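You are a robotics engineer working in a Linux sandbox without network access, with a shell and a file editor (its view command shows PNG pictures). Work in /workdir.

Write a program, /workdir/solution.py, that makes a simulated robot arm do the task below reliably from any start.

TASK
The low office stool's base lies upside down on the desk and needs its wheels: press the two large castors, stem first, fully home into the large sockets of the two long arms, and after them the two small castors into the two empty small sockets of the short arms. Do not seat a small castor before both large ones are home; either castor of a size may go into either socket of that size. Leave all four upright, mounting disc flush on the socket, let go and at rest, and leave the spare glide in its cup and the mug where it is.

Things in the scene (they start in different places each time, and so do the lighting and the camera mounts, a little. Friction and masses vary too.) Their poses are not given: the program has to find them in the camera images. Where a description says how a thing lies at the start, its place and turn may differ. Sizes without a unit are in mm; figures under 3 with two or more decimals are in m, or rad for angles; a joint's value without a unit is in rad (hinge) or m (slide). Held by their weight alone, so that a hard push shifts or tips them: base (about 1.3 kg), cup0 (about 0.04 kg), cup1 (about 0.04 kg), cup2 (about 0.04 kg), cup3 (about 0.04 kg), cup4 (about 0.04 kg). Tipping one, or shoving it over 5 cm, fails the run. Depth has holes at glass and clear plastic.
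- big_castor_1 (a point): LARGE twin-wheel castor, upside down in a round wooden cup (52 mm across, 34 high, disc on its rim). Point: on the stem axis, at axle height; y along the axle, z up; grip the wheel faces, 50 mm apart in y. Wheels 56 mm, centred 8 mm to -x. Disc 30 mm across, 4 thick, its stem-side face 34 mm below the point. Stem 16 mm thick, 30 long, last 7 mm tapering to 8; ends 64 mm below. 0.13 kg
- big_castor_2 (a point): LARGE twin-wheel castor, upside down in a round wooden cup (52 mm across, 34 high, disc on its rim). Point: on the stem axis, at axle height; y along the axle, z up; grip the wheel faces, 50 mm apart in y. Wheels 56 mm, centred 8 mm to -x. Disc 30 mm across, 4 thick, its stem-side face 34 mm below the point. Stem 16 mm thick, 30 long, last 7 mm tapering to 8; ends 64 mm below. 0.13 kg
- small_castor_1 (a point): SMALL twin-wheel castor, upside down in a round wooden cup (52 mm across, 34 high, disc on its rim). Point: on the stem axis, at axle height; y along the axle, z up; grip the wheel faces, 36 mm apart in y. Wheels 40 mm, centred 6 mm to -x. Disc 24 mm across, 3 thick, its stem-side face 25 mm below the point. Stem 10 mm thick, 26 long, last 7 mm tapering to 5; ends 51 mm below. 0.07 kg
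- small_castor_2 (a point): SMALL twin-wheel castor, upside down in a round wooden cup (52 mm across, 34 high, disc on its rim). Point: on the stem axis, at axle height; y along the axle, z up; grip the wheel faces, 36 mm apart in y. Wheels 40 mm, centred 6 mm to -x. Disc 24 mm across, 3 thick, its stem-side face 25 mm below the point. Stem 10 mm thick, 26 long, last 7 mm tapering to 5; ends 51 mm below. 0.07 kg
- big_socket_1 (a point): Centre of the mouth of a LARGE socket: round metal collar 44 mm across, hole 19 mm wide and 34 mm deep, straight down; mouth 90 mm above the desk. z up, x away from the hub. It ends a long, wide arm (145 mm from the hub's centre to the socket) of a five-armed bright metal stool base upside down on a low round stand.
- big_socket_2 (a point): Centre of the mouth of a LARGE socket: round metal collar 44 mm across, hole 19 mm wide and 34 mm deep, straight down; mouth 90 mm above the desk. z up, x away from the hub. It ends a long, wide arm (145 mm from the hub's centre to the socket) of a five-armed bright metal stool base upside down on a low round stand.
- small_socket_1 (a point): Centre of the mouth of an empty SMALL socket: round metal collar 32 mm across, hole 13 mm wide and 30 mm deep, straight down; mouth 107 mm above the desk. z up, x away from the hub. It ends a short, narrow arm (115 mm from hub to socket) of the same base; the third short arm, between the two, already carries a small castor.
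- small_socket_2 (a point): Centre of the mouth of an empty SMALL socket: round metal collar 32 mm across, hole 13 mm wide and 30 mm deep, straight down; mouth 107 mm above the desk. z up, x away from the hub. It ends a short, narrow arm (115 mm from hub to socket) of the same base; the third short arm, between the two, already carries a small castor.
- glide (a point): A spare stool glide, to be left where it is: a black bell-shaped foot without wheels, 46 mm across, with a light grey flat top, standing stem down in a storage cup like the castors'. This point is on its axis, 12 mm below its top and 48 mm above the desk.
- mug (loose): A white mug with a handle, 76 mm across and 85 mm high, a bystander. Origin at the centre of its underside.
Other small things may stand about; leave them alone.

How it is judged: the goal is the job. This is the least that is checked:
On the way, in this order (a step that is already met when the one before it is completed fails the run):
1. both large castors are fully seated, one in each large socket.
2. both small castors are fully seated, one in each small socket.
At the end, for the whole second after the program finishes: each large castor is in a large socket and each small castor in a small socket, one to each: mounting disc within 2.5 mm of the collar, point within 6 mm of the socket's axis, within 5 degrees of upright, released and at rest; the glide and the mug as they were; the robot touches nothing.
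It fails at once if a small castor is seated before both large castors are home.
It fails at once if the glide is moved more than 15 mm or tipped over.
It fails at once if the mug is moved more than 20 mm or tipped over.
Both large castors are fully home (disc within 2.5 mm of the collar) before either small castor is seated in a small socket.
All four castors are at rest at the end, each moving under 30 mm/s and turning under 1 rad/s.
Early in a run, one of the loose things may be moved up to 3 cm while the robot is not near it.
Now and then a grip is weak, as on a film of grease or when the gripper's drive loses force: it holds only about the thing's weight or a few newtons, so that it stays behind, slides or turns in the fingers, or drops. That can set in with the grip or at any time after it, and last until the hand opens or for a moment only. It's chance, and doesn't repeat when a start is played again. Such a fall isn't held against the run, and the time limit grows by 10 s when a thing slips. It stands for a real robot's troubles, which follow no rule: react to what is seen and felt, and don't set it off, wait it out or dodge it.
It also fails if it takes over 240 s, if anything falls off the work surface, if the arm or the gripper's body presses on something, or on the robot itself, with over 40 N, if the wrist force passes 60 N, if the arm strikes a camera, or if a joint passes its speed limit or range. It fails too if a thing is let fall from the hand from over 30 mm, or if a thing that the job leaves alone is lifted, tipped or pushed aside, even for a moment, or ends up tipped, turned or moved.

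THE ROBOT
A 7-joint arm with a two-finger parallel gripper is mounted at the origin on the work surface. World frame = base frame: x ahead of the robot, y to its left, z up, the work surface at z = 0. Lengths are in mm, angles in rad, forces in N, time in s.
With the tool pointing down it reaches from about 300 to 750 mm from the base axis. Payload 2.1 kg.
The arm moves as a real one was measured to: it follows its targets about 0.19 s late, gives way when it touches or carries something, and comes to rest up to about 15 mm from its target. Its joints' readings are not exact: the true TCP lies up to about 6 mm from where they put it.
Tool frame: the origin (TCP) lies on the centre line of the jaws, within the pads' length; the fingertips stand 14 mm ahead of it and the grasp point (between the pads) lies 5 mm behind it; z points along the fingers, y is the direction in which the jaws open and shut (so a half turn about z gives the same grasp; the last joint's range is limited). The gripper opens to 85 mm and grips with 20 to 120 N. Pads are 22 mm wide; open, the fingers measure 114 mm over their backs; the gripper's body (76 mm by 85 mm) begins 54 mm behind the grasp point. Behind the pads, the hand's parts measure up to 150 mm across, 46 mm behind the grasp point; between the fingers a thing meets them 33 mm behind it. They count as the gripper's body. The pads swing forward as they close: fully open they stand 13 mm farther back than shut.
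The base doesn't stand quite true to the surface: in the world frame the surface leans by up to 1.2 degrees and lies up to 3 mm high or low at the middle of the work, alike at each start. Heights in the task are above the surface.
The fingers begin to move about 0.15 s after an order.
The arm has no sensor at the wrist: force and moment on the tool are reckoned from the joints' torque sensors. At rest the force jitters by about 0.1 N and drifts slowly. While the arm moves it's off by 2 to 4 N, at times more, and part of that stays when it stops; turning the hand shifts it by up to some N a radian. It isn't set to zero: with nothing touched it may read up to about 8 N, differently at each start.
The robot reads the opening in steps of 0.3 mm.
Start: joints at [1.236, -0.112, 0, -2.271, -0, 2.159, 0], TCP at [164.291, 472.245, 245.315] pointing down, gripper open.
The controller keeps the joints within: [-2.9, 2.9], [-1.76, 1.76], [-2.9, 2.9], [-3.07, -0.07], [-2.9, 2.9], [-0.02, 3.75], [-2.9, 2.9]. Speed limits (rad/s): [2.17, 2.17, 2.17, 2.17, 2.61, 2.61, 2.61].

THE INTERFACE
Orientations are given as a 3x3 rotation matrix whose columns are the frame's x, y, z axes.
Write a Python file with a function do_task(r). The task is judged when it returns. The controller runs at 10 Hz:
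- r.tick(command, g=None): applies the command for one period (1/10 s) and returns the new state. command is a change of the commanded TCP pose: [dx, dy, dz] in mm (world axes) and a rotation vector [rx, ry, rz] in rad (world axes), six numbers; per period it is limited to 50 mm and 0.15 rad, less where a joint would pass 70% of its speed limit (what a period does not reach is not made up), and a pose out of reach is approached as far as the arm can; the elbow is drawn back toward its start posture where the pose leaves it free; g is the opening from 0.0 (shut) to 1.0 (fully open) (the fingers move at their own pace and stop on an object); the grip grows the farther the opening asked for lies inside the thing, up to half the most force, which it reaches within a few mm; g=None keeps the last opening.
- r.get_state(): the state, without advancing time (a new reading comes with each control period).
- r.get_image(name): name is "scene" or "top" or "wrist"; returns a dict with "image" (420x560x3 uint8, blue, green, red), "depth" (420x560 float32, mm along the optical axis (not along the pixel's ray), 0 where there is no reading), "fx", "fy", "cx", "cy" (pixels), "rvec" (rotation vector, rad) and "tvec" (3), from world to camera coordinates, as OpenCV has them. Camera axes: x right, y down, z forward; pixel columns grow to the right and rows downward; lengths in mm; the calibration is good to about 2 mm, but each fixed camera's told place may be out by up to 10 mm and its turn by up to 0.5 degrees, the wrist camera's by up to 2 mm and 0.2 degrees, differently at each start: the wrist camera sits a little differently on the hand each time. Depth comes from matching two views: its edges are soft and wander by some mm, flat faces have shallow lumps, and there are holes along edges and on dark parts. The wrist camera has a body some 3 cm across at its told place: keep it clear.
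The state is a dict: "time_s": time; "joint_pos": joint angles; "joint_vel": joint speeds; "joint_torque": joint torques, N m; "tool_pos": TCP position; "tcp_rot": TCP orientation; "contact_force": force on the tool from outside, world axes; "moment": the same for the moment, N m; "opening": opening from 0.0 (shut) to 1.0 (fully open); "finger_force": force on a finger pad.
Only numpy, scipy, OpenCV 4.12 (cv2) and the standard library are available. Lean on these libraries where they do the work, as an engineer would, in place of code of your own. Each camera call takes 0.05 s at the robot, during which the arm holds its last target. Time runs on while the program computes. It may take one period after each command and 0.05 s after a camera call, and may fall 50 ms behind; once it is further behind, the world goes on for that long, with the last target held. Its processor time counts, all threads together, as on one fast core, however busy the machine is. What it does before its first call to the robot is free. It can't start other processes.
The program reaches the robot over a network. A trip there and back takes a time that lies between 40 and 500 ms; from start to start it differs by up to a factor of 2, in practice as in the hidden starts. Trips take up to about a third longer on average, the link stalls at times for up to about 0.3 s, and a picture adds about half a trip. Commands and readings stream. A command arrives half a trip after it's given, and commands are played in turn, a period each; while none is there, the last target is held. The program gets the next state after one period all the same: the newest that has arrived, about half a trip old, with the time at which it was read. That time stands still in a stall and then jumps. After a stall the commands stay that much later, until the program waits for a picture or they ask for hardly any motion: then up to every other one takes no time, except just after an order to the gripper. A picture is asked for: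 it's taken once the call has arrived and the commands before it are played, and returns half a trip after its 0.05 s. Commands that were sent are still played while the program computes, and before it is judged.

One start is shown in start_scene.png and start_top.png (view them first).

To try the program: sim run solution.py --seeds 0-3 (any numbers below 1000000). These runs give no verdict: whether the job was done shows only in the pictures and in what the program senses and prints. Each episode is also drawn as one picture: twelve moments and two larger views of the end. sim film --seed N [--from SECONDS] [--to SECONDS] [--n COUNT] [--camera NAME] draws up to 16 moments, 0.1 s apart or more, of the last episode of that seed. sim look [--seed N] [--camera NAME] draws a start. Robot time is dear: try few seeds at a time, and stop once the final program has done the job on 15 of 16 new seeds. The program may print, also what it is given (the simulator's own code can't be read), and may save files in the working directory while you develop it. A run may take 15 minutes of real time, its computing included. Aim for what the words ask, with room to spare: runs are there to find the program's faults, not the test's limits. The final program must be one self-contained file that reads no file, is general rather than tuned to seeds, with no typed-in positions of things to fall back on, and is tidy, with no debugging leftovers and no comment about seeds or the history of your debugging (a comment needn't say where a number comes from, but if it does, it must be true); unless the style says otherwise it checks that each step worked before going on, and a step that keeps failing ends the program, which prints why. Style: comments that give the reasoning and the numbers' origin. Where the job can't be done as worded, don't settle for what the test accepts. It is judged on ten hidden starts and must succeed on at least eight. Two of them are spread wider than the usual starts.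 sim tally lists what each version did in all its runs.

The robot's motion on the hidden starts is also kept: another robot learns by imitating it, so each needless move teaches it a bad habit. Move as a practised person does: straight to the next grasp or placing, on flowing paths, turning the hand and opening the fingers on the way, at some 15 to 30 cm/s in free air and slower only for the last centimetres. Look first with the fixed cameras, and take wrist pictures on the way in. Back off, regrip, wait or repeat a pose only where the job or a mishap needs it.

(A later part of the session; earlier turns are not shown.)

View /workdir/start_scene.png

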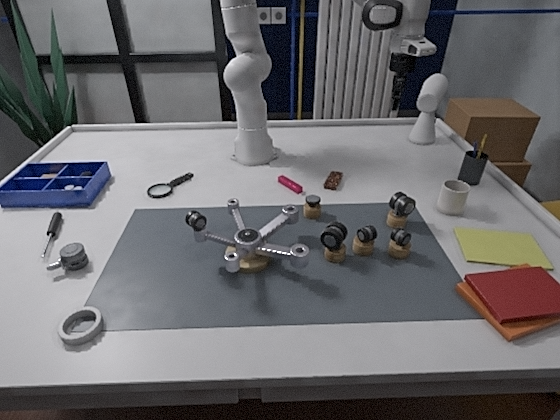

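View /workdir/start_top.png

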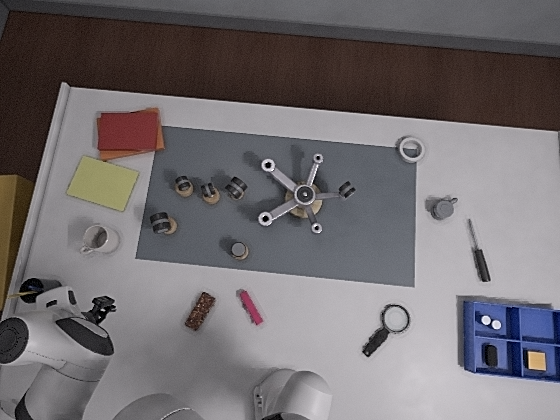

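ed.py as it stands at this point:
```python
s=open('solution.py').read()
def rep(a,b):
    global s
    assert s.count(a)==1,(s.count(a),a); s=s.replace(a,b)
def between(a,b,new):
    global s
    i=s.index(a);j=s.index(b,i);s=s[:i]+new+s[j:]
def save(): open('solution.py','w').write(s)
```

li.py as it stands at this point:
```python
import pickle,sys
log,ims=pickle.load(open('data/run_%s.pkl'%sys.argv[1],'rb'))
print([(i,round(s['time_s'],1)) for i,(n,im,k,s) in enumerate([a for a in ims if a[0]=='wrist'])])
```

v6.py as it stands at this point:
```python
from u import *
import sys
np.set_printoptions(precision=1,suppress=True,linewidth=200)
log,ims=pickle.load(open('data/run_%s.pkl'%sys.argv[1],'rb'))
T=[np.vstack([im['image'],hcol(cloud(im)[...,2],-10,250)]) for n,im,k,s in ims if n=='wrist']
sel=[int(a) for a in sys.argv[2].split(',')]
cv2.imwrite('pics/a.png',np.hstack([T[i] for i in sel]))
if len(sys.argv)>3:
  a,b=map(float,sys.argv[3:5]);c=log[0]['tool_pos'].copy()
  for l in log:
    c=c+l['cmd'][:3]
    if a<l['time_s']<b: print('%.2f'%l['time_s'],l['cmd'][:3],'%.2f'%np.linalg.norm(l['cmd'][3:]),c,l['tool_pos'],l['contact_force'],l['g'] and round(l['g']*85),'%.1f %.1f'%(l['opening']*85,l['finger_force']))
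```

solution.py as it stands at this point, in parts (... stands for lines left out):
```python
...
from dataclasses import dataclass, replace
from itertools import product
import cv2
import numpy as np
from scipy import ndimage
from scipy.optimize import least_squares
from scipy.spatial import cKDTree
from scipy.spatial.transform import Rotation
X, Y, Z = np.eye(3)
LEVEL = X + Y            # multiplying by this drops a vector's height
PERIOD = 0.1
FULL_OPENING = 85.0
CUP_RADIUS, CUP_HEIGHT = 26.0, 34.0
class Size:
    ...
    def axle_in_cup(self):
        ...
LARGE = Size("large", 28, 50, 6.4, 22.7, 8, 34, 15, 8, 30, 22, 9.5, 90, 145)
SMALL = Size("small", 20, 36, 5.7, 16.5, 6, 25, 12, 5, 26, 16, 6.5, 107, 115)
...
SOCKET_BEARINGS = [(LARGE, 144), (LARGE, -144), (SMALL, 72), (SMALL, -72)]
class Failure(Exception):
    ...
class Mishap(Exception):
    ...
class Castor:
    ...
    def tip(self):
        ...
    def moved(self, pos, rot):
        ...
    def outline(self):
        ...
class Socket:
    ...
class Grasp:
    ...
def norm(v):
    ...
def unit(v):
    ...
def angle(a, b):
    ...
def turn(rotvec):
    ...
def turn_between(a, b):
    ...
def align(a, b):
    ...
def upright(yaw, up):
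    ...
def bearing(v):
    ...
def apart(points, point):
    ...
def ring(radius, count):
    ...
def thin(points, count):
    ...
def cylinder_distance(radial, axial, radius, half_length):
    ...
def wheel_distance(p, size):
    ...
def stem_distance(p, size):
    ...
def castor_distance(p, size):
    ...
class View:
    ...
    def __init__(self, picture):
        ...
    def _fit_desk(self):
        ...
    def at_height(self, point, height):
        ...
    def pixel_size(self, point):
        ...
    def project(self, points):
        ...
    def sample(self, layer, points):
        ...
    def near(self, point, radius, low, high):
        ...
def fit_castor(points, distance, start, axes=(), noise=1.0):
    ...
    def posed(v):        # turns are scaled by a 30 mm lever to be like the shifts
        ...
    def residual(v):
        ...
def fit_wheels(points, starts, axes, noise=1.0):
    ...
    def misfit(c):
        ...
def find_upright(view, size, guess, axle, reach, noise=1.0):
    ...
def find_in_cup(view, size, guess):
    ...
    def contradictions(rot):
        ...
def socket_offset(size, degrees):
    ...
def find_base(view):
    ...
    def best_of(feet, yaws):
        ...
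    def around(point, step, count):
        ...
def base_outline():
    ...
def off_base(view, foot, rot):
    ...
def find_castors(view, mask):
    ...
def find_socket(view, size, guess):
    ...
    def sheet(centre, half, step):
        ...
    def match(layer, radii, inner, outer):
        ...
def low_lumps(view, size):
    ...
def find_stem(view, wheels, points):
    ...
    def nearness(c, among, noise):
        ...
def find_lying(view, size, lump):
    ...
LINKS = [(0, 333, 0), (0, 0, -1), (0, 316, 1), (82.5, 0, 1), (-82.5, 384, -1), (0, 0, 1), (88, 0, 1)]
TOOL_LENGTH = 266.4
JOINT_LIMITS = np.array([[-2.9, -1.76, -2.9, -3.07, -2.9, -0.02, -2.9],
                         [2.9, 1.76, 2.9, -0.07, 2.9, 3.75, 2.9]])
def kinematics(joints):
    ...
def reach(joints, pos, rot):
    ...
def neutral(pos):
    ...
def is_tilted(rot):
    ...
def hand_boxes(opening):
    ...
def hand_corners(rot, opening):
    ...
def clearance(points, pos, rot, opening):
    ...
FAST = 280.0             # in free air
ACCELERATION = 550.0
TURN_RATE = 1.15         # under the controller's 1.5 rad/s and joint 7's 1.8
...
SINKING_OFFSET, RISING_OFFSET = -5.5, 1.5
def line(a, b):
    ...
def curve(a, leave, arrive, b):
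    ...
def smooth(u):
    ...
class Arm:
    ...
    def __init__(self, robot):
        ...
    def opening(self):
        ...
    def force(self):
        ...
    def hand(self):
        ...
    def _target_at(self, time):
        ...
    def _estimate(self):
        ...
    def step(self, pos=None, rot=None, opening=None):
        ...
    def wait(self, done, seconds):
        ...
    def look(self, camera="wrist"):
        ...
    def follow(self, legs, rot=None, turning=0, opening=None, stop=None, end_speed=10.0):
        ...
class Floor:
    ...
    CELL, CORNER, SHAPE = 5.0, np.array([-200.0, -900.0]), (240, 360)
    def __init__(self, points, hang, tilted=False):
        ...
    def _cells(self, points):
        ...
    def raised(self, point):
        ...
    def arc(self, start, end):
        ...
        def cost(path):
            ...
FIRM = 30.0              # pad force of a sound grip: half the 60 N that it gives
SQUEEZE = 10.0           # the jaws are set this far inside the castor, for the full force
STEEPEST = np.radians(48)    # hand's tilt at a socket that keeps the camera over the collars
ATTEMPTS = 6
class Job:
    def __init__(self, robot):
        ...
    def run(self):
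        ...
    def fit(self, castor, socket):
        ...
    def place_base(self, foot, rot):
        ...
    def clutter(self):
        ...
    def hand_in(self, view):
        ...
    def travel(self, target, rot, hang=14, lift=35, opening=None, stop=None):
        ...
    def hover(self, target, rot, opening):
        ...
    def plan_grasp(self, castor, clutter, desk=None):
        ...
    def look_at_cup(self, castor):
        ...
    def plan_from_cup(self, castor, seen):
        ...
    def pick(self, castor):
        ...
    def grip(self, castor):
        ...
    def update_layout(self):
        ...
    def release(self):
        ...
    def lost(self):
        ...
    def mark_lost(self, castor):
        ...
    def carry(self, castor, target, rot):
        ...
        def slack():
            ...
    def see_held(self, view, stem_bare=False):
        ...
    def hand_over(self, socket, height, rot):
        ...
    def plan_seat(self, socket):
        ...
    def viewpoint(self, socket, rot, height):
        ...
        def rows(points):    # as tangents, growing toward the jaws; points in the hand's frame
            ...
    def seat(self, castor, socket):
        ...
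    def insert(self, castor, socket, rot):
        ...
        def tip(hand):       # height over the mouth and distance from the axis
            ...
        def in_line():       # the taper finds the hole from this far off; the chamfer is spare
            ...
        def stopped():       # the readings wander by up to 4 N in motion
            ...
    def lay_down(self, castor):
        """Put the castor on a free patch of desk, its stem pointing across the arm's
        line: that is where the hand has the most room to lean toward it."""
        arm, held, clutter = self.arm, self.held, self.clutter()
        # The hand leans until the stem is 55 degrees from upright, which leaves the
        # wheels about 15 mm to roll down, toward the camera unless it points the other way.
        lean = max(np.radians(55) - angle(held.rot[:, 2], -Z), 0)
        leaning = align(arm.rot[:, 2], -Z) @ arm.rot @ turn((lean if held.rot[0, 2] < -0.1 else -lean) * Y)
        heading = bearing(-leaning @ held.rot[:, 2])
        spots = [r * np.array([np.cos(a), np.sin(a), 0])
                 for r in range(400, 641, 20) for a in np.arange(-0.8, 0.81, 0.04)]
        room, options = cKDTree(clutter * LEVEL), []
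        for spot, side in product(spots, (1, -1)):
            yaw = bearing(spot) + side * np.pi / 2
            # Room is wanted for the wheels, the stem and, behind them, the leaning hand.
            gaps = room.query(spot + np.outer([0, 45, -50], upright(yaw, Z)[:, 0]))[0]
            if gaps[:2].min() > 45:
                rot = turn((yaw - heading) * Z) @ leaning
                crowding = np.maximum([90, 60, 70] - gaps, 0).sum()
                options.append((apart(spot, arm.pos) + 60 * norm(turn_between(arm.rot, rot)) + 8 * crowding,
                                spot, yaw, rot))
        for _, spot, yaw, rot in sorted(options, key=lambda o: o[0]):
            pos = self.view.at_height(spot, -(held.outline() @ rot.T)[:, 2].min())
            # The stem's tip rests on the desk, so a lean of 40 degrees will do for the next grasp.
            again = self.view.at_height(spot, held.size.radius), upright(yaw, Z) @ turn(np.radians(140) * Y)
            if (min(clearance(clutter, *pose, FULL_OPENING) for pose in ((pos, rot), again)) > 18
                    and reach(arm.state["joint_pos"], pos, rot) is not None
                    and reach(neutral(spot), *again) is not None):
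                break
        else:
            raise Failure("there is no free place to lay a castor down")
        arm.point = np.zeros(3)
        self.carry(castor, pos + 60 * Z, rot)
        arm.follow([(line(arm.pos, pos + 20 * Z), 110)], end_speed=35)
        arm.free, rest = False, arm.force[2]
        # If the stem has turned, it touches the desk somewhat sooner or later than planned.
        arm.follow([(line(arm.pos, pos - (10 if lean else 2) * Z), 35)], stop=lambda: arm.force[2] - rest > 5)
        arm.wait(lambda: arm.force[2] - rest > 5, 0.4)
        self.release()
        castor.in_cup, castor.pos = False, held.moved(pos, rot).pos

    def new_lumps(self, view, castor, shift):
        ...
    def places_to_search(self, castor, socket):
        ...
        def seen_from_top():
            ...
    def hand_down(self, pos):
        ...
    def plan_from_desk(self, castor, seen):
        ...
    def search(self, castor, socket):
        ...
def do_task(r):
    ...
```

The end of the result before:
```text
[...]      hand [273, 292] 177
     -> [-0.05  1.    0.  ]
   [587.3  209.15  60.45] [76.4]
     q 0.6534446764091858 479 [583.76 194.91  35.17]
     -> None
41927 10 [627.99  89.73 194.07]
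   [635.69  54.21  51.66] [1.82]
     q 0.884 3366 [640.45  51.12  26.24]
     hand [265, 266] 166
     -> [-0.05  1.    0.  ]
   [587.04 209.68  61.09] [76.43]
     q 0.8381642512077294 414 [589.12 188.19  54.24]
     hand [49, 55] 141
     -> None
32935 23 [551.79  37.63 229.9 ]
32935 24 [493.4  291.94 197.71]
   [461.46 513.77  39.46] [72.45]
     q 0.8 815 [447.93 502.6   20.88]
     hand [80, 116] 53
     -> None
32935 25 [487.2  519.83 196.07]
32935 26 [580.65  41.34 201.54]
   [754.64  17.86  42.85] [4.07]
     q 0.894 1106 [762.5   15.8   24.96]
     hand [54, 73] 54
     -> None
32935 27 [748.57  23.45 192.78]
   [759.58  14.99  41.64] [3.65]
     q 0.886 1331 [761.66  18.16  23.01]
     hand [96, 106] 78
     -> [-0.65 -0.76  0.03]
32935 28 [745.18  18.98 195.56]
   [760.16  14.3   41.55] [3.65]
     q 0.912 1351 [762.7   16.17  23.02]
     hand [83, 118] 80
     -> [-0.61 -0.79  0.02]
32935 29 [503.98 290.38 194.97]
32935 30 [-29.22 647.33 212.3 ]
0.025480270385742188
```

```bash
cd /workdir && cat > e6.py <<'E'
from ed import *
between('''            if (min(clearance(clutter, *pose''','''                break
        else:
            raise Failure("there is no free''','''            if (reach(arm.state["joint_pos"], pos, rot) is not None and reach(neutral(spot), *again) is not None
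                    and all(clearance(clutter, *pose, FULL_OPENING) > 18 for pose in ((pos, rot), again))):
''')
save()
E
python e6.py; cat solution.py rec.py drop.py > devd.py; cat solution.py rec.py turn.py > devt.py; sim run devd.py --seeds 6,7; sim run devt.py --seeds 8
```

```text
seed 6: ran (160.62 s, 3.05 s of it while the program computed)
  peaks (forces smoothed over 0.04 s; joint_speed as a share of its limit): {'wrist_N': 6.83, 'joint_speed': 0.61}
  printed:
       3.8 base moved [6.6 0.5 3. ]
       5.5 base moved [24.  -2.1 -0.2]
       6.0 grip [0.5 0.  3.6] 50 66 tilt 1 slant 1
       7.6 DROP at [ 545.  -129.2  236.4]
      8.5 s: the castor slipped out of the fingers
          lump [639.8  10.4  57.6] (array([638.9,  12.2,  31.3]), 'stem', array([ 5.8,  7.9, -1.7]), 'axle', array([ 8.1, -5.9,  0.2]))
       21.9 grip [3.3 0.  2.4] 50 66 tilt 40 slant 41
       27.1 held [ 6.8 -1.3  1.7] tip [-29.1  -1.3  55.3] moved 3.8
       27.1 base moved [ 1.8 -6.8 -3.1]
       30.9 held [ 6.9 -1.4  1.6] tip [-29.1  -1.4  55.1] moved 0.2
       30.9 insert True at30 [ 1.4 -1.8] at15 [ 1.6 -2. ] at0 [ 0.7 -0.8] end [ -2.1   0.7 -25.5] waits 0 lag 0.62 off [-7.3  1.   0.5]
     31.5 s: a large castor is home
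       38.4 grip [ 0.2 -0.   2.3] 50 66 tilt 1 slant 0
       39.5 DROP at [563.7 206.7 185.8]
     40.6 s: the castor slipped out of the fingers
          lump [611.8 149.2  52.3] (array([613.8, 150.3,  26.8]), 'stem', array([-4. ,  9.2, -0.3]), 'axle', array([  0.2,  -0.3, -10. ]))
       49.8 grip [-2.2  0.   5.4] 56 72 tilt 31 slant 119
     54.5 s: the castor could not be seated as it lay and was laid down afresh
          lump [390.1 327.4  50.3] (array([389.3, 326. ,  24.7]), 'stem', array([-2.6,  9.7, -0.3]), 'axle', array([  0.2,  -0.2, -10. ]))
       61.9 grip [2.5 0.  6.6] 56 72 tilt 49 slant 39
       67.2 held [ 4.8 -2.2  7.7] tip [-35.9   5.7  57.1] moved 3.4
       67.2 base moved [6.2 5.8 0.6]
       71.1 held [ 4.8 -1.6  7.7] tip [-35.9   6.3  57.1] moved 0.6
       71.1 insert True at30 [-4.6 -1.2] at15 [-1.1 -1.1] at0 [-0.9 -0.4] end [ -1.6   0.2 -23.4] waits 0 lag 0.65 off [-13.6   0.7  -0.2]
     71.7 s: a large castor is home
       76.1 grip [-0.7  0.   2.8] 36 52 tilt 1 slant 1
       77.5 DROP at [ 553.8 -135.4  214.8]
     78.4 s: the castor slipped out of the fingers
          lump [ 542.5 -121.4   41.9] (array([ 543.7, -123.2,   23.8]), 'stem', array([ 9.8,  2. , -0.8]), 'axle', array([ 2. , -9.8,  0.3]))
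       87.2 grip [ 0.6 -0.   4.8] 36 47 tilt 15 slant 101
     92.6 s: the castor could not be seated as it lay and was laid down afresh
          lump [576.2 -54.2  41.3] (array([576.9, -56.7,  23.6]), 'stem', array([-0.7, -9.9, -0.7]), 'axle', array([-10. ,   0.7,  -0.1]))
       103.6 grip [ 0.7 -0.   4.7] 36 52 tilt 51 slant 35
       109.5 held [ 5.8 -1.8  0.7] tip [-18.3  -1.8  46. ] moved 6.7
       109.5 base moved [-17.    3.9  -3.6]
       113.3 held [ 5.8 -1.7  0.7] tip [-18.4  -1.7  46. ] moved 0.1
       113.3 insert True at30 [2.4 5.1] at15 [0.8 1.2] at0 [0.4 1.3] end [  0.2   1.2 -20. ] waits 1 lag 0.80 off [-5.4  3.6  1.6]
    113.9 s: a small castor is home
       120.3 grip [ 2.9  0.  -1. ] 36 52 tilt 1 slant 0
       120.9 DROP at [586.2 217.4 127.7]
    122.1 s: the castor slipped out of the fingers
          lump [539.4 104.9  39.6] (array([538.1, 106.4,  21.9]), 'stem', array([-0.7, -9.9, -0.8]), 'axle', array([-10. ,   0.7,  -0.1]))
       129.5 grip [0.1 0.  3.8] 36 52 tilt 1 slant 86
    132.5 s: the castor could not be seated as it lay and was laid down afresh
          lump [536.2  18.8  40.4] (array([536.4,  20. ,  22.3]), 'stem', array([  0.3, -10. ,  -0.7]), 'axle', array([-10. ,  -0.3,  -0.1]))
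       138.2 grip [0.1 0.  2.7] 36 52 tilt 1 slant 86
    140.8 s: the castor could not be seated as it lay and was laid down afresh
          lump [536.1  16.3  40.6] (array([535.7,  17.8,  22.4]), 'stem', array([  0.4, -10. ,  -0.7]), 'axle', array([-10. ,  -0.4,  -0. ]))
       148.3 grip [ 4.5 -0.   5.6] 36 52 tilt 51 slant 35
       153.9 held [ 7.2 -1.9  4.5] tip [-17.1  -1.9  49.7] moved 3.5
       153.9 base moved [13.  -2.2  0.8]
       157.6 held [ 7.3 -1.9  4.5] tip [-17.   -1.9  49.7] moved 0.1
       157.6 insert True at30 [-5.   1.5] at15 [-2.6  0.7] at0 [0.8 1.3] end [  0.7   0.9 -17.8] waits 2 lag 0.70 off [-7.7  0.9  2.7]
    158.2 s: a small castor is home
    tag 47775
seed 7: stopped at 153.02 s: the arm or the gripper's body pressed on something with over 40 N (153.02 s, 4.34 s of it while the program computed)
  peaks (forces smoothed over 0.04 s; joint_speed as a share of its limit): {'wrist_N': 33.57, 'joint_speed': 0.77}
  printed:
       4.3 base moved [ 7.3 -2.7  6.7]
       6.2 base moved [-13.4  -5.1  -0. ]
       6.7 grip [-3.  -0.   3.2] 50 66 tilt 1 slant 1
       7.4 DROP at [610.7 168.5 163.5]
      8.6 s: the castor slipped out of the fingers
          lump [564.2  37.2  54.5] (array([565.6,  39.2,  29.1]), 'stem', array([-0.5, 10. , -0.3]), 'axle', array([-0. ,  0.3, 10. ]))
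       16.9 grip [ 0.3 -0.   3.9] 56 72 tilt 16 slant 103
     24.1 s: the castor could not be seated as it lay and was laid down afresh
          lump [421.  113.3  53.1] (array([423.8, 110.8,  27.6]), 'stem', array([ 2.2, -9.8,  0. ]), 'axle', array([-0.1,  0. , 10. ]))
       30.5 grip [-1.8 -0.   2. ] 56 72 tilt 1 slant 89
     33.2 s: the castor could not be seated as it lay and was laid down afresh
          lump [423.6 112.4  53. ] (array([425.5, 110.5,  27.5]), 'stem', array([ 2.4, -9.7,  0.1]), 'axle', array([-0.2,  0.1, 10. ]))
       39.7 grip [-0.9 -0.   2. ] 56 72 tilt 2 slant 90
     42.4 s: the castor could not be seated as it lay and was laid down afresh
          lump [424.5 108.8  53.2] (array([427.6, 107.1,  27.7]), 'stem', array([ 2. , -9.8,  0.1]), 'axle', array([-0.1,  0. , 10. ]))
       54.4 grip [ 1.6 -0.   7.3] 56 72 tilt 51 slant 39
       60.4 held [ 6.  -0.4  5.7] tip [-34.2  -8.7  55.5] moved 4.7
       60.4 base moved [-7.3 -0.9 -7. ]
       64.4 held [ 6.2 -0.3  5.5] tip [-34.   -8.5  55.3] moved 0.3
       64.4 insert True at30 [-2.4  2. ] at15 [-1.   0.2] at0 [-1.  -0.2] end [ -1.6  -0.8 -21.5] waits 0 lag 0.76 off [-4.6  3.5  4.2]
     65.0 s: a large castor is home
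       71.5 grip [ 1.4 -0.  -0.1] 50 66 tilt 1 slant 0
       72.7 DROP at [444.  171.7 199.6]
     73.8 s: the castor slipped out of the fingers
          lump [443.  202.2  55.5] (array([441.1, 204.6,  29.4]), 'stem', array([ 7.2, -5.1, -4.8]), 'axle', array([ 5.7,  8.2, -0.1]))
       83.3 grip [ 2.5 -0.   3.9] 50 66 tilt 41 slant 21
       87.9 held [ 6.9 -0.9  3.1] tip [-23.3  -0.9  60.1] moved 4.6
       87.9 base moved [4.  0.  0.7]
       91.9 held [ 7.  -0.7  3.1] tip [-23.2  -0.7  60.1] moved 0.2
       91.9 insert True at30 [-2.7  4. ] at15 [-0.6  0.4] at0 [2.2 0.2] end [  1.4   0.1 -23. ] waits 0 lag 0.71 off [-8.8  3.7  1.7]
     92.5 s: a large castor is home
       97.1 grip [ 0.9  0.  -0.1] 36 52 tilt 1 slant 1
       99.0 DROP at [ 445.8 -130.7  235.9]
    100.0 s: the castor slipped out of the fingers
          lump [ 403.1 -240.3   44.5] (array([ 402.8, -240. ,   27. ]), 'stem', array([-8.6, -2.4, -4.6]), 'axle', array([ 2.7, -9.6,  0.1]))
       113.4 grip [3.2 0.  3.2] 36 52 tilt 30 slant 93
    121.0 s: the castor could not be seated as it lay and was laid down afresh
          lump [435.4  81.3  40.3] None
          lump [504.5 -78.1  48.1] None
          lump [434.4  79.3  39.4] (array([434.3,  78.9,  21.9]), 'stem', array([ 2.2, -8.8, -4.3]), 'axle', array([ 9.7,  2.4, -0. ]))
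    141.3 s: the jaws did not close on the castor
    tag 32935
seed 6 drawn, picture: /workdir/pics/film_67_6.png
seed 7 drawn, picture: /workdir/pics/film_67_7.png
2 run
seed 8: ran (175.73 s, 1.84 s of it while the program computed)
  peaks (forces smoothed over 0.04 s; joint_speed as a share of its limit): {'wrist_N': 19.19, 'joint_speed': 0.47}
  printed:
       4.5 base moved [ 9.8  5.6 -0.3]
       6.4 base moved [16.1  2.3  0.1]
       6.9 grip [ 0.1 -0.   3.5] 50 66 tilt 1 slant 1
       6.9 TURN -13
       9.3 held [-0.4 -0.2  4. ] tip [-6.6 -0.2 68.2] moved 6.5
       12.6 held [-0.3 -0.3  3.9] tip [-6.5 -0.3 68.1] moved 0.2
       13.5 held [-0.4 -0.3  3.9] tip [-6.6 -0.3 68.1] moved 0.1
       13.5 insert False at30 [-2.  1.] at15 [-2.   1.3] at0 [-1.   1.1] end [ 10.7   7.3 -20.5] waits 1 lag 0.72 off [-6.8 -1.4  0.4]
     13.5 s: the stem did not go in
     19.5 s: the castor would not go in and was laid down to be taken afresh
       29.1 base moved [-1.   4.1  1.2]
       29.6 grip [ 0.5 -0.   3.6] 50 66 tilt 51 slant 31
       34.9 held [ 2.6 -0.2  6.3] tip [-23.5  -0.2  65.3] moved 3.4
       34.9 base moved [-6.3 -3.3 -3.1]
       39.1 held [2.6 0.  6.3] tip [-23.5   0.   65.3] moved 0.2
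       39.1 insert True at30 [-2.6  6.1] at15 [-1.4  3.4] at0 [0.2 0.7] end [  0.4   0.5 -21.9] waits 2 lag 0.81 off [-6.5  3.6  3.2]
     39.9 s: a large castor is home
       45.0 grip [ 0.8 -0.   1.4] 50 66 tilt 1 slant 0
       45.0 TURN 19
       48.1 held [ 0.8 -0.4  1.3] tip [14.5 -0.4 64.4] moved 0.4
       48.1 base moved [ 4.3  2.2 -0.7]
       52.0 held [ 0.7 -0.4  1.2] tip [14.4 -0.4 64.2] moved 0.2
       52.8 held [ 0.7 -0.3  1.3] tip [14.4 -0.3 64.3] moved 0.1
       52.8 insert False at30 [1.9 0.7] at15 [-0.8 -0.4] at0 [-1.3 -0.6] end [ -3.3   3.2 -17.6] waits 0 lag 0.74 off [-3.9  4.6 -0.1]
     52.8 s: the stem did not go in
       54.8 held [ 0.6 -0.5  1.2] tip [14.3 -0.5 64.3] moved 0.2
       56.3 held [ 0.8 -0.2  1.2] tip [14.5 -0.2 64.2] moved 0.3
     62.1 s: the castor would not go in and was laid down to be taken afresh
       74.1 grip [2.2 0.  4.4] 50 66 tilt 39 slant 41
       79.3 held [ 5.3 -0.3  6.3] tip [-30.6  -0.3  59.9] moved 3.6
       79.3 base moved [21.2 14.3  2. ]
       83.4 held [ 5.5 -0.2  6.2] tip [-30.4  -0.2  59.8] moved 0.2
       83.4 insert True at30 [-4.1 -4.5] at15 [-3.8 -1.9] at0 [-1.9 -0.9] end [ -2.    0.1 -22.1] waits 2 lag 0.82 off [-9.9  0.6  0. ]
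     84.1 s: a large castor is home
       89.7 grip [-1.   0.   1.2] 36 52 tilt 1 slant 0
       89.7 TURN -18
       93.5 held [-2.7  0.1  1.5] tip [-24.1   0.1  48.2] moved 6.5
       93.5 base moved [-38.8 -32.7   0.6]
       98.0 held [-2.8 -0.   1.4] tip [-24.2  -0.   48. ] moved 0.2
       98.9 held [-2.8 -0.   1.4] tip [-24.2  -0.   48.1] moved 0.1
       98.9 insert False at30 [-0.3  3.7] at15 [-3.2  3. ] at0 [-1.1  0.5] end [  4.6  -2.9 -22.8] waits 8 lag 0.77 off [-6.6  1.2 -0.6]
     98.9 s: the stem did not go in
    105.7 s: the castor would not go in and was laid down to be taken afresh
       115.0 grip [1.5 0.  3.3] 36 52 tilt 39 slant 23
       119.9 held [0.9 0.  7.6] tip [-24.7   0.   52.1] moved 4.3
       119.9 base moved [-5.2 -1.8 -0.1]
       123.7 held [ 1.  -0.   7.5] tip [-24.6  -0.   52.1] moved 0.1
       123.7 insert True at30 [ 0.  -5.1] at15 [-0.1 -1.7] at0 [-0.1 -1.1] end [ -1.4   0.7 -16. ] waits 1 lag 0.90 off [-6.3 -0.7  2.3]
    124.4 s: a small castor is home
       130.8 grip [ 1.4 -0.   0.7] 36 52 tilt 1 slant 1
       130.8 TURN 19
       135.2 held [0.7 0.  0.6] tip [11.7  0.  50.8] moved 0.7
       136.8 held [0.7 0.1 0.6] tip [11.7  0.1 50.8] moved 0.1
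       136.8 base moved [14.8 46.4 -3.6]
       141.5 held [0.6 0.1 0.6] tip [11.6  0.1 50.8] moved 0.1
       141.5 insert False at30 [ 2.6 -5.1] at15 [ 0.6 -0.6] at0 [ 0.4 -0.6] end [ 0.4 -0.6 -5.3] waits 3 lag 0.86 off [-4.8  3.9 -0.6]
    141.5 s: the stem did not go in
    147.5 s: the castor would not go in and was laid down to be taken afresh
       159.6 grip [3.5 0.  4.7] 36 52 tilt 49 slant 35
    160.0 s: the grip went slack
       168.2 held [4.3 0.  7.5] tip [-19.8   0.   52.8] moved 4.2
       172.5 held [4.3 0.1 7.4] tip [-19.9   0.1  52.7] moved 0.1
       172.5 insert True at30 [-6.2 -2.9] at15 [-3.8 -1.2] at0 [-0.4 -0. ] end [ -0.7   1.  -13.7] waits 7 lag 0.83 off [-10.5  -0.2  -0.2]
    173.2 s: a small castor is home
    tag 105244
seed 8 drawn, picture: /workdir/pics/film_68_8.png
1 run
```

```bash
cd /workdir && sim film --seed 7 --from 133 --to 153 --n 16; python li.py 32935 | tail -c 200; python v6.py 32935 0 139 153.2 | awk 'NR%3==0'
```

```text
picture: /workdir/pics/part_2_7.png
, 11.8), (3, 25.9), (4, 35.2), (5, 44.4), (6, 60.4), (7, 64.4), (8, 69.7), (9, 77.4), (10, 87.9), (11, 91.9), (12, 95.5), (13, 100.0), (14, 102.4), (15, 122.9), (16, 125.0), (17, 130.4), (18, 147.6)]
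139.25 [ 0.3  0.3 -0.4] 0.00 [465.3 330.4  15.4] [494.7  -2.5  95.5] [-1.2 -5.6 17.3] 26 52.0 3.8
139.59 [0. 0. 0.] 0.00 [465.3 330.4  15.4] [494.6   2.2  95.1] [ 1.6 -7.1 16.2] None 52.0 3.6
139.88 [0. 0. 0.] 0.00 [465.3 330.4  15.4] [494.6   2.4  95.1] [ 0.9 -7.3 17.2] None 52.0 3.6
140.21 [0. 0. 0.] 0.00 [465.3 330.4  15.4] [499.1   7.8  96.3] [ 4.3 -5.5 15.8] None 26.0 2.1
140.48 [0. 0. 0.] 0.00 [465.3 330.4  15.4] [499.2   8.4  96.3] [ 4.1 -6.  16.7] 52 26.0 2.6
140.75 [0. 0. 0.] 0.00 [465.3 330.4  15.4] [499.1   8.5  96.3] [ 3.4 -5.9 16.4] None 26.0 2.6
141.10 [0. 0. 0.] 0.00 [465.3 330.4  15.4] [499.1   8.5  96.4] [ 3.5 -5.6 16.2] None 26.0 2.6
141.38 [-2.4 -0.4  5.2] 0.00 [462.9 329.9  20.5] [496.6   7.5  95.1] [-1.7 -6.8 17.4] None 52.0 1.4
141.68 [11.1  8.4  3.7] 0.06 [507.8 366.7  13.2] [496.6   7.4  95.2] [-1.5 -6.1 17.5] None 52.0 1.1
142.01 [ 3.8  2.9 10.4] 0.03 [524.8 379.6  39.2] [496.1   7.4  95.1] [ 2.3 -7.8 15.4] None 52.0 2.3
142.26 [ 1.6 -0.  13.4] 0.00 [531.3 382.2  76.3] [492.6  10.5  94.6] [-3.5 -4.2 19.7] None 52.0 0.5
142.55 [ 0.1 -0.1  1.2] 0.01 [532.2 382.  100.2] [501.7  12.5  94.4] [-0.8  0.7 10.7] 85 52.0 0.0
142.84 [ 0.5 -0.3  1. ] 0.03 [533.3 381.3 103.4] [504.1   8.3  98.5] [-0.8 -1.2 -1.9] 85 52.0 0.0
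143.18 [0.5 0.9 1. ] 0.05 [534.9 381.9 106.6] [507.5 -11.3 125.6] [-0.  -3.4 -0. ] 85 69.6 0.0
143.50 [0.2 3.6 1.1] 0.06 [535.5 391.8 109.7] [503.7 -14.1 129.5] [-0.7 -2.9 -0.8] 85 85.0 0.0
143.74 [ 1.1 -0.   1.1] 0.07 [538.1 394.6 112.9] [498.6 -19.8 128.6] [-0.5 -1.9 -1.5] 85 85.0 0.0
144.10 [ 1.4 -0.8  1. ] 0.08 [542.  392.9 116.1] [487.8 -31.2 124.1] [-0.6 -1.6 -2.1] 85 85.0 0.0
144.40 [ 1.3 -0.8  0.8] 0.09 [546.1 390.5 118.7] [477.6 -47.3 118.7] [ 1.1 -1.5 -1.2] 85 85.0 0.0
144.69 [ 1.2 -0.6  0.7] 0.09 [549.9 388.5 120.8] [468.9 -73.2 113.5] [ 0.6 -1.6 -1.3] 85 85.0 0.0
144.97 [ 1.2 -0.5  0.5] 0.09 [553.5 387.  122.5] [ 458.4 -100.4  106. ] [-0.  -2.  -0.7] 85 85.0 0.0
145.29 [ 1.1 -0.4  0.4] 0.08 [556.7 385.9 123.8] [ 447.6 -130.4  100.1] [2.5 2.3 0.8] 85 85.0 5.2
145.60 [ 0.9 -0.1  0.2] 0.08 [559.6 385.3 124.7] [ 443.  -185.2  118.2] [ 0.9  0.6 -2.1] 85 85.0 0.9
145.89 [0.7 0.4 0.1] 0.07 [562.1 385.9 125.1] [ 429.  -251.3  149.4] [ 1.7 -4.5 -2.2] 85 85.0 0.0
146.18 [ 0.6  0.8 -0.1] 0.05 [564.  388.  125.1] [ 411.1 -299.1  171.6] [ 1.  -4.1 -0. ] 85 85.0 0.0
146.50 [ 0.4  1.4 -0.2] 0.03 [565.3 391.6 124.6] [ 388.4 -342.4  190.4] [ 0.5 -3.8  0.8] 85 85.0 0.0
146.78 [ 5.4  2.9 -0.2] 0.01 [580.2 399.3 124.1] [ 366.3 -374.4  205.1] [-0.8 -4.2 -0.1] 85 85.0 0.0
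147.88 [-0.9  7.4 10.4] 0.00 [590.8 413.6 139.2] [ 347.4 -404.8  218.7] [ 1.8 -3.7  0.2] None 85.0 0.0
148.17 [104.3  36.4   3.4] 0.11 [807.  522.5 162.4] [ 347.4 -404.8  218.7] [ 1.7 -3.7  0.2] None 85.0 0.0
148.48 [ 51.6 -41.2   2.8] 0.06 [1000.7  467.3  172.9] [ 345.1 -404.1  226.8] [ 1.8 -4.2  0.8] None 85.0 0.0
148.72 [ 13.6 -69.2   3.1] 0.02 [1072.   281.3  181.1] [ 323.5 -399.3  243. ] [-1.2 -6.   1.1] None 85.0 0.0
149.02 [  5.  -77.9   1.9] 0.00 [1096.7   55.1  187.9] [ 321.5 -397.8  271. ] [ 0.3 -4.4  2.1] None 85.0 0.0
149.39 [ -6.9 -79.6   0.6] 0.00 [1088.1 -183.8  191.1] [ 335.7 -406.1  283.9] [-0.1 -3.5  0.7] None 85.0 0.0
149.66 [-13.  -58.8  -1.3] 0.00 [1050.7 -395.   189.2] [ 339.2 -444.   295.5] [ 0.2 -2.7  0.1] None 85.0 0.0
149.95 [ -3.8 -14.4  -1.4] 0.00 [1028.8 -481.4  184.1] [ 332.  -549.7  285.1] [-0.1 -3.8  3.7] None 85.0 0.0
151.03 [13.6 44.8  1. ] 0.17 [1049.9 -402.2  193.5] [ 265.7 -750.5  196.1] [-0.8 -4.8  0.9] 85 85.0 0.0
151.32 [13.7 88.1 13. ] 0.09 [1105.7 -159.1  226.9] [ 266.3 -750.5  196.7] [-1.3 -5.1  1.1] 85 85.0 0.0
151.63 [-4.8 77.8 -6. ] 0.04 [1109.2   89.1  231.2] [ 298.4 -688.4  197.4] [-0.9 -5.7  0.1] 85 85.0 0.0
151.94 [-13.4  72.6  -6.7] 0.00 [1077.1  313.7  211.7] [ 338.6 -547.5  227.6] [ 0.1 -6.1  1. ] 85 85.0 0.0
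152.20 [-18.1  61.5  -7.2] 0.00 [1026.3  509.8  190.6] [ 327.  -428.3  233.4] [-0.5 -5.6  1.2] 85 85.0 0.0
152.51 [-10.9  31.2  -4.7] 0.00 [982.8 640.7 172.7] [ 277.7 -316.   198. ] [-2.1 -4.4  1.1] 85 85.0 0.0
```

View /workdir/pics/part_2_7.png

```bash
cd /workdir && cat > v7.py <<'E'
import pickle,sys,numpy as np
np.set_printoptions(precision=1,suppress=True,linewidth=200)
log,ims=pickle.load(open('data/run_%s.pkl'%sys.argv[1],'rb'))
a,b=map(float,sys.argv[2:4]);c=log[0]['tool_pos'].copy()
for i,l in enumerate(log):
    c=c+l['cmd'][:3]
    if a<l['time_s']<b and i%int(sys.argv[4])==0: print('%.2f'%l['time_s'],'%.2f'%np.linalg.norm(l['cmd'][3:]),c,l['tool_pos'],l['contact_force'],l['joint_pos'],l['tcp_rot'][:,2])
E
python v7.py 32935 113 139 6
```

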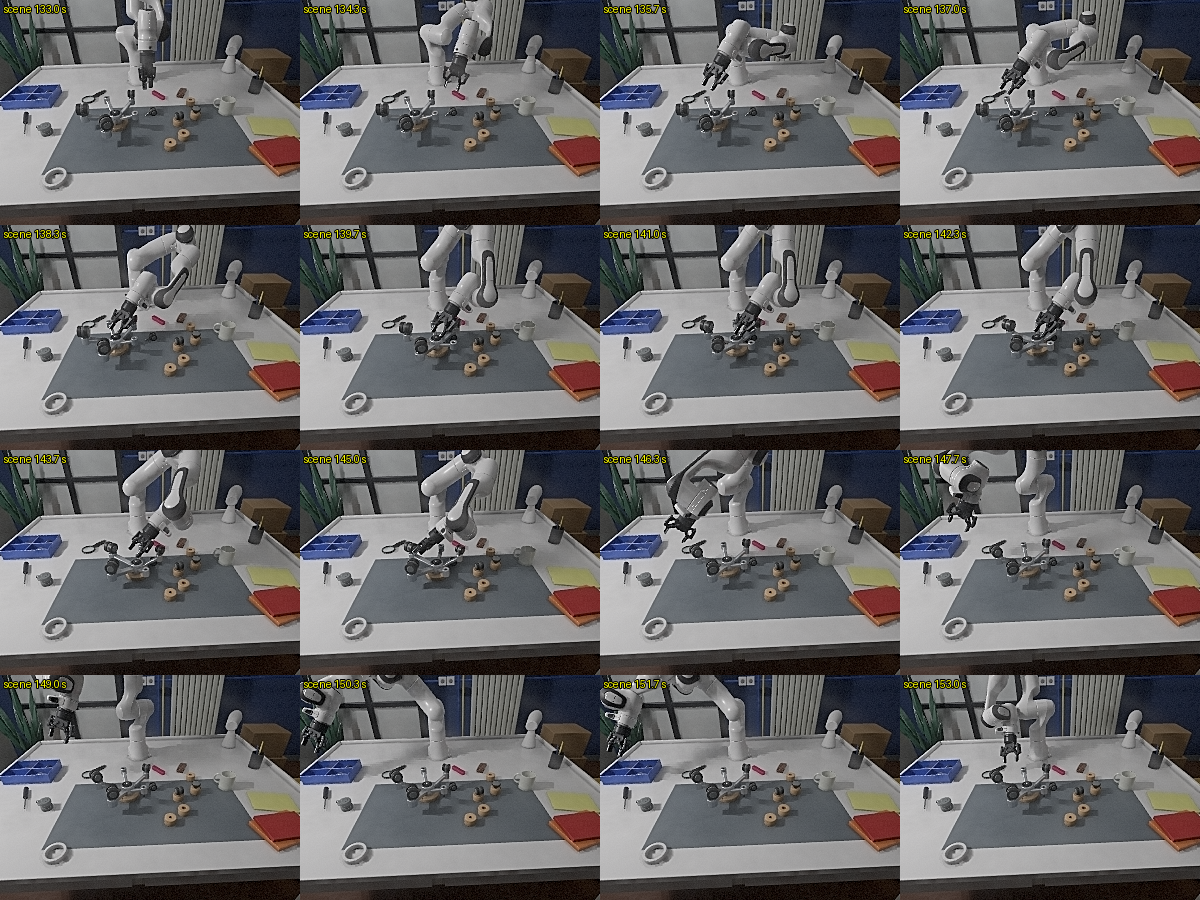

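```text
114.58 0.00 [ 400.8 -246.    45.1] [ 404.7 -242.7   31.1] [-2.4 -2.6 -0.4] [-0.6  0.2 -0.  -2.5  1.5  2.7  0.8] [ 0.5  0.1 -0.9]
115.16 0.00 [ 398.8 -244.4  129.1] [ 403.6 -243.4   37.3] [-2.  -3.2 -3.2] [-0.6  0.2 -0.  -2.5  1.5  2.7  0.9] [ 0.5  0.1 -0.9]
115.76 0.03 [ 402.  -218.   195.9] [ 405.3 -246.9  117.2] [-2.1 -3.2 -2.2] [-0.6 -0.  -0.  -2.6  1.1  2.7  1.2] [ 0.5  0.1 -0.9]
116.38 0.09 [ 409.5 -123.3  214. ] [ 406.  -224.4  188.5] [-2.3 -3.7 -2.1] [-0.6 -0.3  0.  -2.7  0.8  2.6  1.5] [ 0.5  0.1 -0.9]
116.92 0.10 [417.9 -26.6 215.3] [ 411.7 -138.3  206.6] [-1.9 -4.1 -0. ] [-0.5 -0.4  0.1 -2.7  0.6  2.5  1.6] [ 0.4  0.2 -0.9]
117.51 0.06 [431.9  69.4 197. ] [413.1 -41.7 210.2] [-1.6 -4.   0.1] [-0.4 -0.4  0.2 -2.7  0.4  2.4  1.5] [ 0.2  0.2 -1. ]
118.16 0.00 [434.5 104.4 155.3] [424.6  61.  198.1] [-1.3 -5.3  0.2] [-0.2 -0.3  0.3 -2.6  0.2  2.4  1.5] [ 0.  0. -1.]
118.77 0.00 [434.5 104.7  91.1] [426.6 104.2 161. ] [-0.7 -5.6 -0.4] [-0.1 -0.2  0.3 -2.5  0.1  2.4  1.5] [-0. -0. -1.]
119.37 0.00 [433.  105.9  39. ] [428.9 103.6  97.9] [ 0.  -5.7 -0.7] [-0.   0.   0.3 -2.6  0.   2.6  1.6] [-0. -0. -1.]
119.97 0.00 [433.  105.9  20.8] [426.4 104.6  41.3] [-0.5 -5.1 -1.2] [ 0.   0.2  0.2 -2.6 -0.1  2.7  1.6] [-0. -0. -1.]
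120.58 0.00 [433.  105.9  20.8] [426.2 104.8  25.1] [-2.8 -4.1  1.3] [ 0.1  0.2  0.2 -2.6 -0.1  2.8  1.6] [-0. -0. -1.]
121.17 0.00 [426.6 104.4  35.8] [425.9 103.8  23.3] [-1.3 -5.2  0.6] [ 0.1  0.2  0.1 -2.6 -0.1  2.8  1.6] [-0. -0. -1.]
121.78 0.00 [430.6  92.4 159.4] [428.2 104.5  26.8] [-1.2 -5.8 -2.2] [ 0.1  0.2  0.1 -2.6 -0.1  2.8  1.6] [-0. -0. -1.]
123.27 0.00 [438.1  67.1 210.1] [436.   73.  196.1] [-0.9 -6.3  1.3] [ 0.1 -0.2  0.  -2.5 -0.   2.3  1.5] [ 0. -0. -1.]
123.85 0.00 [496.1 -60.5 213.1] [439.   65.7 202.6] [-2.7 -5.4 -0.4] [ 0.1 -0.2  0.  -2.5 -0.   2.3  1.5] [ 0. -0. -1.]
125.22 0.00 [ 512.1 -106.3  213.8] [ 512.2 -105.1  195.3] [-2.  -4.9  0.4] [-0.   0.  -0.1 -2.2 -0.   2.3  1.2] [-0. -0. -1.]
125.79 0.00 [ 448.4 -163.7  268.2] [ 514.3 -105.4  202.6] [-1.7 -5.4  0.1] [-0.   0.  -0.1 -2.2 -0.   2.3  1.2] [-0. -0. -1.]
126.37 0.00 [ 322.3 -275.2  284.6] [ 469.6 -156.   261.2] [-1.  -4.3  1.3] [-0.1 -0.1 -0.2 -2.3 -0.   2.1  1.1] [-0. -0. -1.]
127.74 0.00 [ 261.5 -329.4  282.2] [ 263.5 -329.4  276.8] [-1.3 -5.2  0.3] [-0.5 -0.4 -0.4 -2.5 -0.2  2.1  0.6] [-0.  0. -1.]
128.25 0.00 [ 319.3 -221.7  272.8] [ 264.4 -328.7  277.3] [ 0.4 -5.3  0.1] [-0.5 -0.4 -0.4 -2.5 -0.2  2.1  0.6] [-0.  0. -1.]
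128.94 0.00 [391.3 -76.1 234.5] [ 316.4 -228.5  272.2] [-1.4 -5.6  0.5] [-0.5 -0.5 -0.1 -2.5 -0.1  2.1  0.8] [-0. -0. -1.]
129.53 0.00 [446.4  37.9 199.3] [380.6 -86.8 240.4] [-1.8 -4.6 -0.2] [-0.4 -0.4  0.1 -2.6  0.   2.2  1.1] [-0. -0. -1.]
130.99 0.03 [448.2  46.6 196.2] [440.6  41.5 196. ] [-1.2 -4.5  0.7] [-0.2 -0.2  0.3 -2.5  0.1  2.3  1.4] [-0. -0. -1.]
131.57 0.06 [447.7  49.5 193.5] [445.5  46.  196.2] [-1.5 -4.3 -0.2] [-0.2 -0.2  0.3 -2.5  0.1  2.3  1.4] [ 0.  0. -1.]
132.14 0.08 [446.8  53.6 189.9] [449.8  47.4 189.3] [-1.2 -5.6 -0.3] [-0.1 -0.2  0.2 -2.6  0.1  2.4  1.6] [ 0.1  0.  -1. ]
132.80 0.09 [445.7  59.4 185.7] [448.4  56.  185.5] [-3.  -3.5  0.3] [-0.1 -0.3  0.3 -2.7  0.1  2.7  2.1] [ 0.3 -0.  -1. ]
133.38 0.09 [444.3  66.  180.9] [445.5  65.5 181.7] [-1.4 -3.6 -1.2] [-0.3 -0.4  0.6 -2.9 -0.1  2.9  2.7] [ 0.4 -0.1 -0.9]
134.01 0.08 [442.7  72.2 176.1] [440.9  73.9 176.9] [-2.3 -3.1 -2.1] [-0.8 -0.7  1.4 -2.8  0.8  2.9  2.9] [ 0.5 -0.3 -0.8]
134.59 0.06 [441.7  77.6 171.3] [429.   63.4 168.3] [-1.7 -0.9 -1.6] [-0.9 -1.5  1.6 -2.7  1.4  2.2  2.9] [ 0.4 -0.4 -0.8]
135.18 0.03 [439.8  86.4 165.7] [463.8 -63.9 202.6] [-0.3 -2.2 -1.2] [-1.2 -1.7  1.6 -2.7  1.5  2.2  2.9] [ 0.4 -0.5 -0.7]
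135.77 0.00 [435.6 110.5 149.8] [ 462.9 -136.   208.7] [-0.9 -2.9 -0.8] [-1.4 -1.7  1.6 -2.7  1.7  2.2  2.9] [ 0.4 -0.6 -0.7]
136.39 0.11 [430.5 168.8 104.7] [ 461.1 -158.7  208.6] [-2.  -2.3 -1.3] [-1.4 -1.7  1.6 -2.7  1.7  2.2  2.9] [ 0.4 -0.6 -0.7]
136.93 0.00 [430.3 186.7  62.9] [ 459.6 -150.4  188.6] [ 0.4 -1.8  0.8] [-1.4 -1.6  1.7 -2.7  1.7  2.5  2.9] [ 0.5 -0.6 -0.6]
137.60 0.00 [433.8 206.5  21.2] [ 451.  -121.8  121.3] [-1.2 -1.3 -0. ] [-1.5 -1.2  1.9 -2.7  1.8  2.9  2.8] [ 0.4 -0.5 -0.7]
138.21 0.00 [457.2 298.8  17.2] [ 458.4 -115.1   97.5] [ 4.7 -8.7 12.6] [-1.5 -1.2  2.  -2.6  1.9  2.9  2.8] [ 0.5 -0.6 -0.7]
138.78 0.00 [464.  329.   16.9] [464.2 -82.3 100.9] [ -4.4 -10.4  24.8] [-1.9 -0.8  2.4 -2.5  1.8  3.6  2.8] [ 0.5 -0.7 -0.6]
```

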